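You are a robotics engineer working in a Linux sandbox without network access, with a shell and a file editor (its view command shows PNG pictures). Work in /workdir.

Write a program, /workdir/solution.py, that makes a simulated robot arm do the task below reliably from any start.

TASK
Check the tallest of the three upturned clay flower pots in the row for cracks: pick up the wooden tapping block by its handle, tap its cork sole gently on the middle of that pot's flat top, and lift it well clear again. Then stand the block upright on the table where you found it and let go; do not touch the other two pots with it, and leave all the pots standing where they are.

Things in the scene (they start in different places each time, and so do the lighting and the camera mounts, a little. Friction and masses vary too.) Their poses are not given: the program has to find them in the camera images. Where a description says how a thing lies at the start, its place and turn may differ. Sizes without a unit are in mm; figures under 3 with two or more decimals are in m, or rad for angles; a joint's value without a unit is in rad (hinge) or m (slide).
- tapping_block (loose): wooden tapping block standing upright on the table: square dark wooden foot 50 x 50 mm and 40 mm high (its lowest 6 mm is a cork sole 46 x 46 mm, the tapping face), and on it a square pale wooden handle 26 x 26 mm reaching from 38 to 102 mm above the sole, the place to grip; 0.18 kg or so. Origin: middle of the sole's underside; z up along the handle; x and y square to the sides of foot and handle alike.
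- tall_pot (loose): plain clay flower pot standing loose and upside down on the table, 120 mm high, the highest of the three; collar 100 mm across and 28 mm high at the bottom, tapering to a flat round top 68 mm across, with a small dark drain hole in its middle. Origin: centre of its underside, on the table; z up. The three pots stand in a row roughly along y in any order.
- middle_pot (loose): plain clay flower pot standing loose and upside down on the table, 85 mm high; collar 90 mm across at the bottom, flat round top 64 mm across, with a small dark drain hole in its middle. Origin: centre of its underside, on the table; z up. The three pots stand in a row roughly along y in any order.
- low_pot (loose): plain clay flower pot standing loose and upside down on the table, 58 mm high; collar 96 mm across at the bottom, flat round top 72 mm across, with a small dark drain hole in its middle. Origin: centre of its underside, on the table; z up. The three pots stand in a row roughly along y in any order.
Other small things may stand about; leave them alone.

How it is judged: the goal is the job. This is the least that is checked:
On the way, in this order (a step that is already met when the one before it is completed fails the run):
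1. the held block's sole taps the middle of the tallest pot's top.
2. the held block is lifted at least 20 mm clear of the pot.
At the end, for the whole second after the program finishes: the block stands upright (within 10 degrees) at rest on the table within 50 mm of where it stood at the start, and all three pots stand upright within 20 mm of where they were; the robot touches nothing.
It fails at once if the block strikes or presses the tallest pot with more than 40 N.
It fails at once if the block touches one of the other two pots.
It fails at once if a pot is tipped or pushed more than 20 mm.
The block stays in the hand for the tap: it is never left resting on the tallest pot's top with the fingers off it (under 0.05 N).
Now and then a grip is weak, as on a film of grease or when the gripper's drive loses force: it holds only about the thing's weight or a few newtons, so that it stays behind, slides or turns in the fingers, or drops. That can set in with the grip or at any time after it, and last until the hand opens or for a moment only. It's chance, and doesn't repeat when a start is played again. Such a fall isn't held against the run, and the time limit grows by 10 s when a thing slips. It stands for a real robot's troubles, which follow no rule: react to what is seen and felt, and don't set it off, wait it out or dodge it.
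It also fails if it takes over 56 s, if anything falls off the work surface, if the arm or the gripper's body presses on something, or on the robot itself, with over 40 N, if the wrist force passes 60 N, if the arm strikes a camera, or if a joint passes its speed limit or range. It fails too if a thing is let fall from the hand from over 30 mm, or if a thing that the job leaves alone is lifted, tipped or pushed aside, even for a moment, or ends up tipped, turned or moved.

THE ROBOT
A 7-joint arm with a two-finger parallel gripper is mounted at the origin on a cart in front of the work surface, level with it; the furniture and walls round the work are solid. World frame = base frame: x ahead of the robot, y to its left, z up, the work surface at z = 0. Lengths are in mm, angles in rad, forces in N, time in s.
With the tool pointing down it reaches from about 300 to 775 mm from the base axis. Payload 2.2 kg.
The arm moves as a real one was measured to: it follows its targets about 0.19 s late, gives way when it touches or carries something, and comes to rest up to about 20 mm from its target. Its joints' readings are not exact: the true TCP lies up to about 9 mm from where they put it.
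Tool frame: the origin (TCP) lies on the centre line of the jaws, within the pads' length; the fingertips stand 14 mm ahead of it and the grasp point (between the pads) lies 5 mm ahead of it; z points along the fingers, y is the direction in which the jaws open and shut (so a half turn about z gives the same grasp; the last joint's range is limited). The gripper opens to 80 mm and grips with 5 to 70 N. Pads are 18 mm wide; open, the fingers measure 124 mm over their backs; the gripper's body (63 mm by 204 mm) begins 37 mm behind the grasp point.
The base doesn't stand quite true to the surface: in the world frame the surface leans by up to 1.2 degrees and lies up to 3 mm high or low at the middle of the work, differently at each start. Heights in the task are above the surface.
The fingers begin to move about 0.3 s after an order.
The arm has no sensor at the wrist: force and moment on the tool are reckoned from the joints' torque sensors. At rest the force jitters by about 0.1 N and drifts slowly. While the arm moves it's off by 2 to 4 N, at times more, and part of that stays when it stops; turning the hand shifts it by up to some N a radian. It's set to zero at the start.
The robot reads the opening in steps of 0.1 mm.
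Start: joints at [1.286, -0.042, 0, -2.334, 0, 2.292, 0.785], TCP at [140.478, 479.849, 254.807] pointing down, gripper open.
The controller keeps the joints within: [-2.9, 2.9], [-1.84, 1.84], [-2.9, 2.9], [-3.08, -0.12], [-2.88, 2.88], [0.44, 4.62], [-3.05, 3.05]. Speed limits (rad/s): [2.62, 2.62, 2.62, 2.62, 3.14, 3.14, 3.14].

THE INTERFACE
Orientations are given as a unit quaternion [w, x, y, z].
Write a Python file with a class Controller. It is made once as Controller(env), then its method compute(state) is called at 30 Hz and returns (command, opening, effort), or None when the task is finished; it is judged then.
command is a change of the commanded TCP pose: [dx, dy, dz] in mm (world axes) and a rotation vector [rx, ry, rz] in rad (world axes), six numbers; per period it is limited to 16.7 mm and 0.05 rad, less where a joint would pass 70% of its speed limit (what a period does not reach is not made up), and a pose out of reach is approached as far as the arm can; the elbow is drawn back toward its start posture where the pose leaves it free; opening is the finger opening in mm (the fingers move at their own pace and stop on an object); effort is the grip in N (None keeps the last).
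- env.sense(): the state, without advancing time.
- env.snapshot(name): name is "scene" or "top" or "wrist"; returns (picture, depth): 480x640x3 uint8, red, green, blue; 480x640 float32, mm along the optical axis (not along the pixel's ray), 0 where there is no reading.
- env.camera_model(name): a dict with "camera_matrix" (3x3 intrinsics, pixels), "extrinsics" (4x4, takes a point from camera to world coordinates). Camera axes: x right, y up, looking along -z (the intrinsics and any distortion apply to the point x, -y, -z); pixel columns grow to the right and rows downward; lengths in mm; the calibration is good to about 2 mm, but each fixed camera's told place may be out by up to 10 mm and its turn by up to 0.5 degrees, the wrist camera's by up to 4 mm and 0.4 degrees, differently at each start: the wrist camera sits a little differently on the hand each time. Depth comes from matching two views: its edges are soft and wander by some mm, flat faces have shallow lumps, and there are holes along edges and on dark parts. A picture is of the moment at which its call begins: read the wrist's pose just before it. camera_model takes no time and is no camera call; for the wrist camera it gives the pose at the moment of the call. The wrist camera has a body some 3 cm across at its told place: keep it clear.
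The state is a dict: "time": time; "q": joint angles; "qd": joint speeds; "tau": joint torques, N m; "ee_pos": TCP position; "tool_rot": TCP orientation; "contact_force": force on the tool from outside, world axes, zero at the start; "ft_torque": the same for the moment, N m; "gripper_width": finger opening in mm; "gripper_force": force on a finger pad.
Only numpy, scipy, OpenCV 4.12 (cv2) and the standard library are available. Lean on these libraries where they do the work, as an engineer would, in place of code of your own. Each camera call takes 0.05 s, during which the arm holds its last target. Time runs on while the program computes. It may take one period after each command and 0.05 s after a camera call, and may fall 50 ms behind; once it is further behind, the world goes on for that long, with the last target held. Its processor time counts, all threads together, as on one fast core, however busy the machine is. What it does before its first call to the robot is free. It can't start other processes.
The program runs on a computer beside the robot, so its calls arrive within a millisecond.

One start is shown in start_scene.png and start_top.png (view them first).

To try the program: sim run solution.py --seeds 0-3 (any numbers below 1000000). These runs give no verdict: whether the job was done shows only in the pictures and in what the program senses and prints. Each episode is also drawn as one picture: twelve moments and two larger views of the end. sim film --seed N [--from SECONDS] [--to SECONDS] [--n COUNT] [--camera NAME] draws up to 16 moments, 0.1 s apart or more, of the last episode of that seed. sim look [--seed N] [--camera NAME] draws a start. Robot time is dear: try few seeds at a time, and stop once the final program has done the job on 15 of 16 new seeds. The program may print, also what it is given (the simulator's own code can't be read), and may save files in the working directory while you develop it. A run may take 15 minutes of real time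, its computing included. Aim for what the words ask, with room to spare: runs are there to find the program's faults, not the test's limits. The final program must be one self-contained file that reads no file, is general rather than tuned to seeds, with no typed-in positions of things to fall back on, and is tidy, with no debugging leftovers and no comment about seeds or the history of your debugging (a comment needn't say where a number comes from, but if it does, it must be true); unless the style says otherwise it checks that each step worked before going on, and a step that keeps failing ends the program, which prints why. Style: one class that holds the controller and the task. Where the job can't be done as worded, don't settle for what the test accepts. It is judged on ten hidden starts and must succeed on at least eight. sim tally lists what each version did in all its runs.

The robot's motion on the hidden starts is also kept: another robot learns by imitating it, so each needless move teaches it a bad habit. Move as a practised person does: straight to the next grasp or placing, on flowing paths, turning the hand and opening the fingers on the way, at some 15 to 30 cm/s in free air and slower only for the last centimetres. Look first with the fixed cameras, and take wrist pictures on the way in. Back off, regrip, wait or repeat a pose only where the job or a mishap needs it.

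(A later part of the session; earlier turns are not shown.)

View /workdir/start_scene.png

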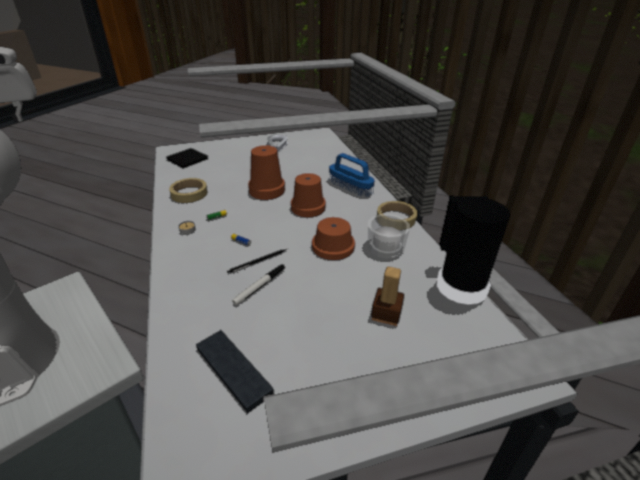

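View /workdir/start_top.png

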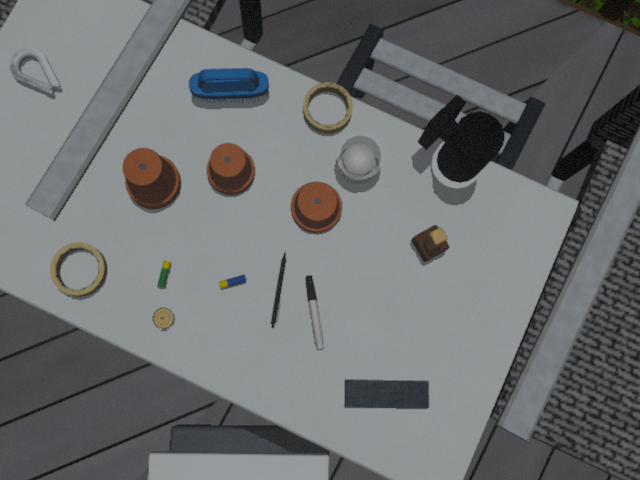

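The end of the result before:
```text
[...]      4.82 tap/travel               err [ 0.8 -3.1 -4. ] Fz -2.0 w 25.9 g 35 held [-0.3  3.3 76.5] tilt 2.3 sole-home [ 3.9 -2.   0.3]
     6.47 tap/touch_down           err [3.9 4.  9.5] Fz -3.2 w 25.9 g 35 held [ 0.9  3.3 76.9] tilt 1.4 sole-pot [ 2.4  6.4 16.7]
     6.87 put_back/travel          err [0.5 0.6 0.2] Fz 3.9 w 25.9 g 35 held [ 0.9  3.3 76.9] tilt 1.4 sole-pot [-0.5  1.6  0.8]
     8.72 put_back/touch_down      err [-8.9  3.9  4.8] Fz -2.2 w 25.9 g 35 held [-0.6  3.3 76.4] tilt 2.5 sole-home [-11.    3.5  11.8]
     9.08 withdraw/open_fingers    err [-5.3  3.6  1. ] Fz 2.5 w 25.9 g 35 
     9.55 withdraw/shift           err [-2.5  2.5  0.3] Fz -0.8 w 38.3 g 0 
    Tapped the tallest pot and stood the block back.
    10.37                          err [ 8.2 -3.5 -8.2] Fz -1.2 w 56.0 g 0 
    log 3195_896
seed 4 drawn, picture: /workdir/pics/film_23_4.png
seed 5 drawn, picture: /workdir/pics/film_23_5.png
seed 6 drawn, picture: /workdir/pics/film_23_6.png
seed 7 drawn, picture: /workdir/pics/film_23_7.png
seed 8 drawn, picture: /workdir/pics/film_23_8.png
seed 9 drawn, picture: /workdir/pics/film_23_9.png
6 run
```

```bash
cd /workdir; cat > tr.py <<'E'
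import pickle,sys,numpy as np
np.set_printoptions(suppress=True,precision=1,linewidth=200)
L=pickle.load(open(f'data/run_{sys.argv[1]}.pkl','rb'))[0]
t=np.array([l[0]['time'] for l in L]);ref=np.array([l[1][:3,3] for l in L])
k=int(sys.argv[2])
for a,b in zip(sys.argv[3::2],sys.argv[4::2]):
  for l in [l for l in L if float(a)<l[0]['time']<float(b)][::k]:
    s=l[0];d=np.array([np.interp(s['time']-.22,t,c) for c in ref.T])
    print('%.2f'%s['time'],l[3][-14:],'ref',l[1][:3,3],'pos',s['ee_pos'],'lagerr',s['ee_pos']-d,'trim',l[2][:3],np.degrees(l[2][3:]),'Fz %.1f w %.1f g %.1f'%(s['contact_force'][2],s['gripper_width'],s['gripper_force']))
  print()
E
python3 tr.py 3410_915 2 3.2 5 6.4 7.8 9.1 10.4
```

```text
3.23 pick/travel ref [ 510.6 -264.6  168.8] pos [ 472.5 -203.7  199.8] lagerr [-12.8   7.5   8. ] trim [ 0.  -0.1  0. ] [-0. -0.  0.] Fz -0.7 w 56.0 g 0.0
3.29 pick/travel ref [ 514.5 -275.9  155.4] pos [ 481.5 -219.8  196.4] lagerr [-14.4   9.4   7.5] trim [ 0.  -0.1  0. ] [-0. -0.  0.] Fz 1.0 w 56.0 g 0.0
3.41 pick/travel ref [ 516.  -285.   129.7] pos [ 495.8 -248.9  185.3] lagerr [-12.1   8.2  10.1] trim [ 0.  -0.1 -0. ] [-0.  0.  0.] Fz 2.0 w 56.0 g 0.0
3.48 pick/travel ref [ 516.  -285.7  117.1] pos [ 500.5 -262.2  174.7] lagerr [-12.1   8.   11.6] trim [ 0.  -0.1 -0. ] [-0.  0.  0.] Fz 1.8 w 56.0 g 0.0
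3.54 pick/travel ref [ 515.9 -285.9  106.7] pos [ 503.8 -271.4  161.1] lagerr [-11.1   7.4  12.4] trim [ 0.  -0.1 -0. ] [-0.  0.  0.] Fz 1.9 w 56.0 g 0.0
3.61 pick/travel ref [ 515.8 -286.    98.5] pos [ 505.9 -277.3  144.7] lagerr [-10.    7.   10.8] trim [ 0.1 -0.1 -0. ] [-0.  0.  0.] Fz 1.7 w 56.0 g 0.0
3.73 pick/travel ref [ 514.5 -285.8   89. ] pos [ 506.9 -281.1  115.9] lagerr [-9.   4.7  3.7] trim [ 0.1 -0.1 -0. ] [-0. -0.  0.] Fz 1.0 w 56.0 g 0.0
3.79 pick/travel ref [ 514.2 -285.8   86.2] pos [ 507.  -281.1  102.9] lagerr [-8.9  4.9  0.2] trim [ 0.1 -0.1 -0. ] [-0. -0.  0.] Fz 0.1 w 56.0 g 0.0
3.86 pick/travel ref [ 514.  -285.8   85.1] pos [ 507.1 -280.6   93.4] lagerr [-8.3  5.3 -2.5] trim [ 0.1 -0.1 -0. ] [-0. -0.  0.] Fz -1.2 w 56.0 g 0.0
3.92 pick/settle ref [ 513.7 -285.7   85. ] pos [ 507.1 -280.4   86.8] lagerr [-7.6  5.4 -3.5] trim [ 0.3 -0.2  0.1] [-0. -0.  0.] Fz 0.3 w 56.0 g 0.0
3.99 pick/settle ref [ 513.7 -285.7   85. ] pos [ 507.1 -280.3   83. ] lagerr [-7.1  5.5 -3.8] trim [ 0.5 -0.3  0.2] [-0.  -0.1 -0. ] Fz 0.1 w 56.0 g 0.0
4.06 pick/settle ref [ 513.7 -285.7   85. ] pos [ 507.5 -280.3   81.5] lagerr [-6.5  5.5 -3.8] trim [ 1.2 -1.   0.6] [-0.  -0.2 -0.1] Fz 0.6 w 56.0 g 0.0
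4.12 pick/settle ref [ 513.7 -285.7   85. ] pos [ 508.3 -280.5   81.4] lagerr [-5.4  5.2 -3.7] trim [ 2.1 -1.8  1.2] [-0.1 -0.4 -0.2] Fz 1.9 w 56.0 g 0.0
4.19 pick/settle ref [ 513.7 -285.7   85. ] pos [ 509.5 -281.1   81.6] lagerr [-4.3  4.6 -3.5] trim [ 2.9 -2.6  1.8] [-0.2 -0.6 -0.4] Fz 0.5 w 56.0 g 0.0
4.26 /close_fingers ref [ 513.7 -285.7   85. ] pos [ 510.7 -281.9   81.9] lagerr [-3.   3.8 -3.1] trim [ 3.4 -3.3  2.3] [-0.3 -0.7 -0.5] Fz 0.1 w 56.0 g 0.0
4.33 /close_fingers ref [ 513.7 -285.7   85. ] pos [ 511.8 -283.    82.2] lagerr [-1.9  2.7 -2.8] trim [ 3.8 -3.8  2.8] [-0.4 -0.7 -0.5] Fz 0.3 w 56.0 g 0.0
4.39 /close_fingers ref [ 513.7 -285.7   85. ] pos [ 512.8 -284.1   82.4] lagerr [-1.   1.6 -2.6] trim [ 4.  -4.1  3.3] [-0.5 -0.8 -0.6] Fz -0.5 w 56.0 g 0.0
4.46 /close_fingers ref [ 513.7 -285.7   85. ] pos [ 513.5 -285.1   82.6] lagerr [-0.2  0.6 -2.5] trim [ 4.  -4.2  3.7] [-0.6 -0.8 -0.6] Fz -0.1 w 56.0 g 0.0
4.53 /close_fingers ref [ 513.7 -285.7   85. ] pos [ 514.1 -285.9   82.6] lagerr [ 0.4 -0.2 -2.5] trim [ 4.  -4.2  4.1] [-0.7 -0.8 -0.6] Fz -0.5 w 56.0 g 0.0
4.59 /close_fingers ref [ 513.7 -285.7   85. ] pos [ 514.5 -286.5   82.5] lagerr [ 0.8 -0.8 -2.5] trim [ 3.9 -4.1  4.5] [-0.7 -0.8 -0.5] Fz -0.1 w 52.7 g 0.0
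4.66 /close_fingers ref [ 513.7 -285.7   85. ] pos [ 514.9 -286.8   82.4] lagerr [ 1.2 -1.1 -2.7] trim [ 3.7 -3.9  5. ] [-0.7 -0.8 -0.5] Fz -0.2 w 46.8 g 0.0
4.72 /close_fingers ref [ 513.7 -285.7   85. ] pos [ 515.1 -286.8   82.4] lagerr [ 1.4 -1.1 -2.7] trim [ 3.5 -3.8  5.4] [-0.8 -0.9 -0.5] Fz -0.1 w 40.2 g 0.0
4.79 /close_fingers ref [ 513.7 -285.7   85. ] pos [ 515.4 -286.8   82.5] lagerr [ 1.7 -1.1 -2.5] trim [ 3.4 -3.7  5.6] [-0.8 -0.9 -0.5] Fz 0.1 w 33.7 g 0.0
4.86 /close_fingers ref [ 513.7 -285.7   85. ] pos [ 515.5 -286.8   83. ] lagerr [ 1.8 -1.1 -2.1] trim [ 3.4 -3.7  5.6] [-0.8 -0.9 -0.5] Fz 0.6 w 27.0 g 0.4
4.97 tap/travel ref [ 513.7 -285.7   86.6] pos [ 515.6 -286.6   82.9] lagerr [ 1.9 -0.9 -2.2] trim [ 2.8 -3.4  6.2] [-0.8 -0.9 -0.4] Fz 2.1 w 25.9 g 34.8

6.41 tap/travel ref [561.  -27.1 237.3] pos [524.5 -72.2 230.9] lagerr [ 2.2  2.3 -3.5] trim [ 0.6 -1.   2.7] [-0.3 -0.3 -0.1] Fz -2.5 w 25.9 g 34.8
6.53 tap/travel ref [586.3  -6.3 237.4] pos [537.1 -43.8 235.7] lagerr [-4.   4.1 -0.7] trim [ 0.6 -0.9  2.5] [-0.3 -0.3 -0.1] Fz -1.0 w 25.9 g 34.8
6.59 tap/travel ref [601.7   4.1 237. ] pos [546.8 -29.5 238.4] lagerr [-7.   4.7  1.3] trim [ 0.5 -0.9  2.3] [-0.2 -0.3 -0.1] Fz -0.8 w 25.9 g 34.8
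6.66 tap/travel ref [616.7  13.  236. ] pos [556.7 -18.  240. ] lagerr [-10.7   3.7   2.6] trim [ 0.5 -0.8  2.2] [-0.2 -0.3 -0.1] Fz -2.1 w 25.9 g 34.8
6.72 tap/travel ref [630.   20.2 234.5] pos [569.3  -7.1 241.5] lagerr [-12.6   2.8   4. ] trim [ 0.5 -0.8  2.1] [-0.2 -0.3 -0.1] Fz -2.0 w 25.9 g 34.8
6.84 tap/travel ref [650.7  31.9 231.1] pos [595.5  10.9 242. ] lagerr [-13.1   2.6   5.4] trim [ 0.5 -0.7  1.9] [-0.2 -0.2 -0.1] Fz -1.2 w 25.9 g 34.8
6.91 tap/travel ref [658.4  36.1 226.2] pos [610.   19.2 240.2] lagerr [-12.9   2.8   4.8] trim [ 0.4 -0.7  1.8] [-0.2 -0.2 -0.1] Fz -1.2 w 25.9 g 34.8
6.97 tap/travel ref [659.4  37.  219. ] pos [622.5  25.6 236.9] lagerr [-12.9   2.7   3.4] trim [ 0.4 -0.7  1.7] [-0.2 -0.2 -0.1] Fz -3.0 w 25.9 g 34.8
7.04 tap/travel ref [659.7  37.4 213.6] pos [634.5  31.2 232.9] lagerr [-12.7   1.4   1.3] trim [ 0.4 -0.6  1.6] [-0.2 -0.2 -0.1] Fz -0.4 w 25.9 g 34.8
7.16 tap/travel ref [659.9  37.6 207.9] pos [649.1  37.8 221.4] lagerr [-10.    1.2  -1.4] trim [ 0.7 -0.6  1.5] [-0.2 -0.1 -0.1] Fz -1.8 w 25.9 g 34.8
7.22 tap/touch_down ref [660.1  37.8 207.2] pos [652.5  39.2 213.4] lagerr [-7.1  2.  -2.9] trim [ 0.8 -0.6  1.5] [-0.2 -0.1 -0.1] Fz -1.2 w 25.9 g 34.8
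7.29 tap/touch_down ref [660.1  37.8 205.2] pos [654.   39.3 206.8] lagerr [-5.8  1.8 -5. ] trim [ 0.9 -0.6  1.5] [-0.2 -0.1 -0.1] Fz -1.6 w 25.9 g 34.8
7.36 tap/touch_down ref [660.1  37.8 203.2] pos [654.7  39.1 202.2] lagerr [-5.2  1.5 -6.6] trim [ 1.4 -0.8  1.5] [-0.3 -0.1 -0.1] Fz -1.8 w 25.9 g 34.8
7.42 ut_back/travel ref [660.1  37.8 201.4] pos [655.8  39.3 201.1] lagerr [-4.2  1.6 -6.6] trim [ 1.7 -0.9  1.4] [-0.3 -0.1 -0.2] Fz -1.0 w 25.9 g 34.8
7.49 ut_back/travel ref [660.1  37.8 206.1] pos [656.4  39.2 201.3] lagerr [-3.7  1.5 -4.5] trim [ 2.4 -1.1  1.1] [-0.5 -0.1 -0.2] Fz -2.0 w 25.9 g 34.8
7.56 ut_back/travel ref [660.1  37.8 213.8] pos [656.5  39.2 201.1] lagerr [-3.6  1.4 -2.8] trim [ 3.  -1.4  0.9] [-0.6 -0.1 -0.3] Fz -0.5 w 25.9 g 34.8
7.62 ut_back/travel ref [660.1  37.8 224.7] pos [656.9  39.  201.5] lagerr [-3.2  1.2  0.5] trim [ 3.4 -1.5  0.7] [-0.7 -0.1 -0.3] Fz -3.5 w 25.9 g 34.8
7.69 ut_back/travel ref [660.1  37.8 237. ] pos [658.   38.7 202.8] lagerr [-2.1  1.  -1.6] trim [ 3.3 -1.5  0.7] [-0.7 -0.1 -0.3] Fz -3.9 w 25.9 g 34.8
7.76 ut_back/travel ref [659.1  37.3 247. ] pos [659.8  38.6 206. ] lagerr [-0.3  0.9 -5.3] trim [ 3.1 -1.4  0.7] [-0.6 -0.1 -0.3] Fz -4.6 w 25.9 g 34.8

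9.14 ut_back/travel ref [ 501.2 -243.8  196.1] pos [ 489.9 -190.   227. ] lagerr [-5.   0.7  0.8] trim [ 1.  -0.5  0.3] [-0.2 -0.  -0.1] Fz 0.3 w 25.9 g 34.8
9.21 ut_back/travel ref [ 504.2 -257.2  183.6] pos [ 487.3 -205.7  220. ] lagerr [-8.6  2.   1.5] trim [ 0.9 -0.4  0.3] [-0.2 -0.  -0.1] Fz 0.3 w 25.9 g 34.8
9.28 ut_back/travel ref [ 507.1 -268.8  169.3] pos [ 486.3 -219.1  212.5] lagerr [-11.5   4.9   2.8] trim [ 0.9 -0.4  0.2] [-0.2 -0.  -0.1] Fz -1.9 w 25.9 g 34.8
9.34 ut_back/travel ref [ 509.6 -277.6  153.9] pos [ 487.9 -232.3  203.6] lagerr [-12.5   6.9   4.4] trim [ 0.8 -0.4  0.2] [-0.2 -0.  -0.1] Fz -0.1 w 25.9 g 34.8
9.46 ut_back/travel ref [ 511.7 -284.8  129.3] pos [ 492.7 -255.2  182.6] lagerr [-12.8   7.6   5.2] trim [ 0.8 -0.4  0.2] [-0.2 -0.  -0.1] Fz -0.1 w 25.9 g 34.8
9.53 ut_back/travel ref [ 512.1 -286.   117.6] pos [ 495.2 -266.3  167.8] lagerr [-13.1   6.8   5.5] trim [ 0.7 -0.4  0.2] [-0.2 -0.  -0.1] Fz -2.0 w 25.9 g 34.8
9.59 ut_back/travel ref [ 512.2 -286.3  108.1] pos [ 497.2 -274.2  152.6] lagerr [-13.1   5.9   5.4] trim [ 0.7 -0.3  0.2] [-0.1 -0.  -0.1] Fz 0.3 w 25.9 g 34.8
9.66 ut_back/travel ref [ 512.2 -286.3  100.8] pos [ 499.4 -279.1  136.7] lagerr [-12.    4.6   3.3] trim [ 0.7 -0.3  0.2] [-0.1 -0.  -0.1] Fz -0.6 w 25.9 g 34.8
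9.78 ut_back/travel ref [ 512.2 -286.4   92.6] pos [ 501.9 -281.7  111. ] lagerr [-10.3   4.6  -2. ] trim [ 0.7 -0.3  0.2] [-0.1 -0.  -0. ] Fz -2.0 w 25.9 g 34.8
9.84 ut_back/travel ref [ 512.2 -286.4   90.2] pos [ 502.8 -281.3   99.7] lagerr [-9.4  5.1 -4.8] trim [ 0.6 -0.3  0.2] [-0.1 -0.  -0. ] Fz -1.7 w 25.9 g 34.8
9.91 ack/touch_down ref [ 512.2 -286.5   88.3] pos [ 503.7 -280.6   91.8] lagerr [-8.5  5.7 -6.4] trim [ 0.7 -0.4  0.2] [-0.1 -0.  -0. ] Fz -1.9 w 25.9 g 34.8
9.97 ack/touch_down ref [ 512.2 -286.5   86.3] pos [ 504.6 -280.1   86.7] lagerr [-7.6  6.3 -7.2] trim [ 0.9 -0.5  0.2] [-0.1 -0.1 -0. ] Fz -1.8 w 25.9 g 34.8
10.04 ack/touch_down ref [ 512.2 -286.5   84.3] pos [ 505.3 -279.9   83.8] lagerr [-6.9  6.6 -6.9] trim [ 1.4 -1.   0.2] [-0.1 -0.2  0.1] Fz -1.8 w 25.9 g 34.8
10.11 ack/touch_down ref [ 512.2 -286.5   82.3] pos [ 506.1 -280.    83.6] lagerr [-6.1  6.5 -5.2] trim [ 2.1 -1.7  0.2] [-0.1 -0.4  0.1] Fz -1.1 w 25.9 g 34.8
10.18 ack/touch_down ref [ 512.2 -286.5   80.3] pos [ 506.8 -280.5   83.9] lagerr [-5.4  6.  -3. ] trim [ 2.9 -2.6  0.2] [-0.1 -0.6  0.2] Fz -0.9 w 25.9 g 34.8
10.24 ack/touch_down ref [ 512.2 -286.5   78.3] pos [ 507.2 -281.    83.5] lagerr [-5.   5.4 -1.4] trim [ 3.6 -3.4  0.2] [-0.1 -0.8  0.3] Fz 1.5 w 25.9 g 34.8
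10.31 w/open_fingers ref [ 512.2 -286.5   82.4] pos [ 507.6 -281.5   83.4] lagerr [-4.5  5.   0.5] trim [ 3.6 -3.4  0.2] [-0.1 -0.8  0.3] Fz 2.2 w 25.9 g 34.8
10.38 w/open_fingers ref [ 512.2 -286.5   82.4] pos [ 508.2 -282.1   83.4] lagerr [-4.   4.3  2.5] trim [ 3.6 -3.4  0.2] [-0.1 -0.8  0.3] Fz 2.0 w 25.9 g 34.8
```

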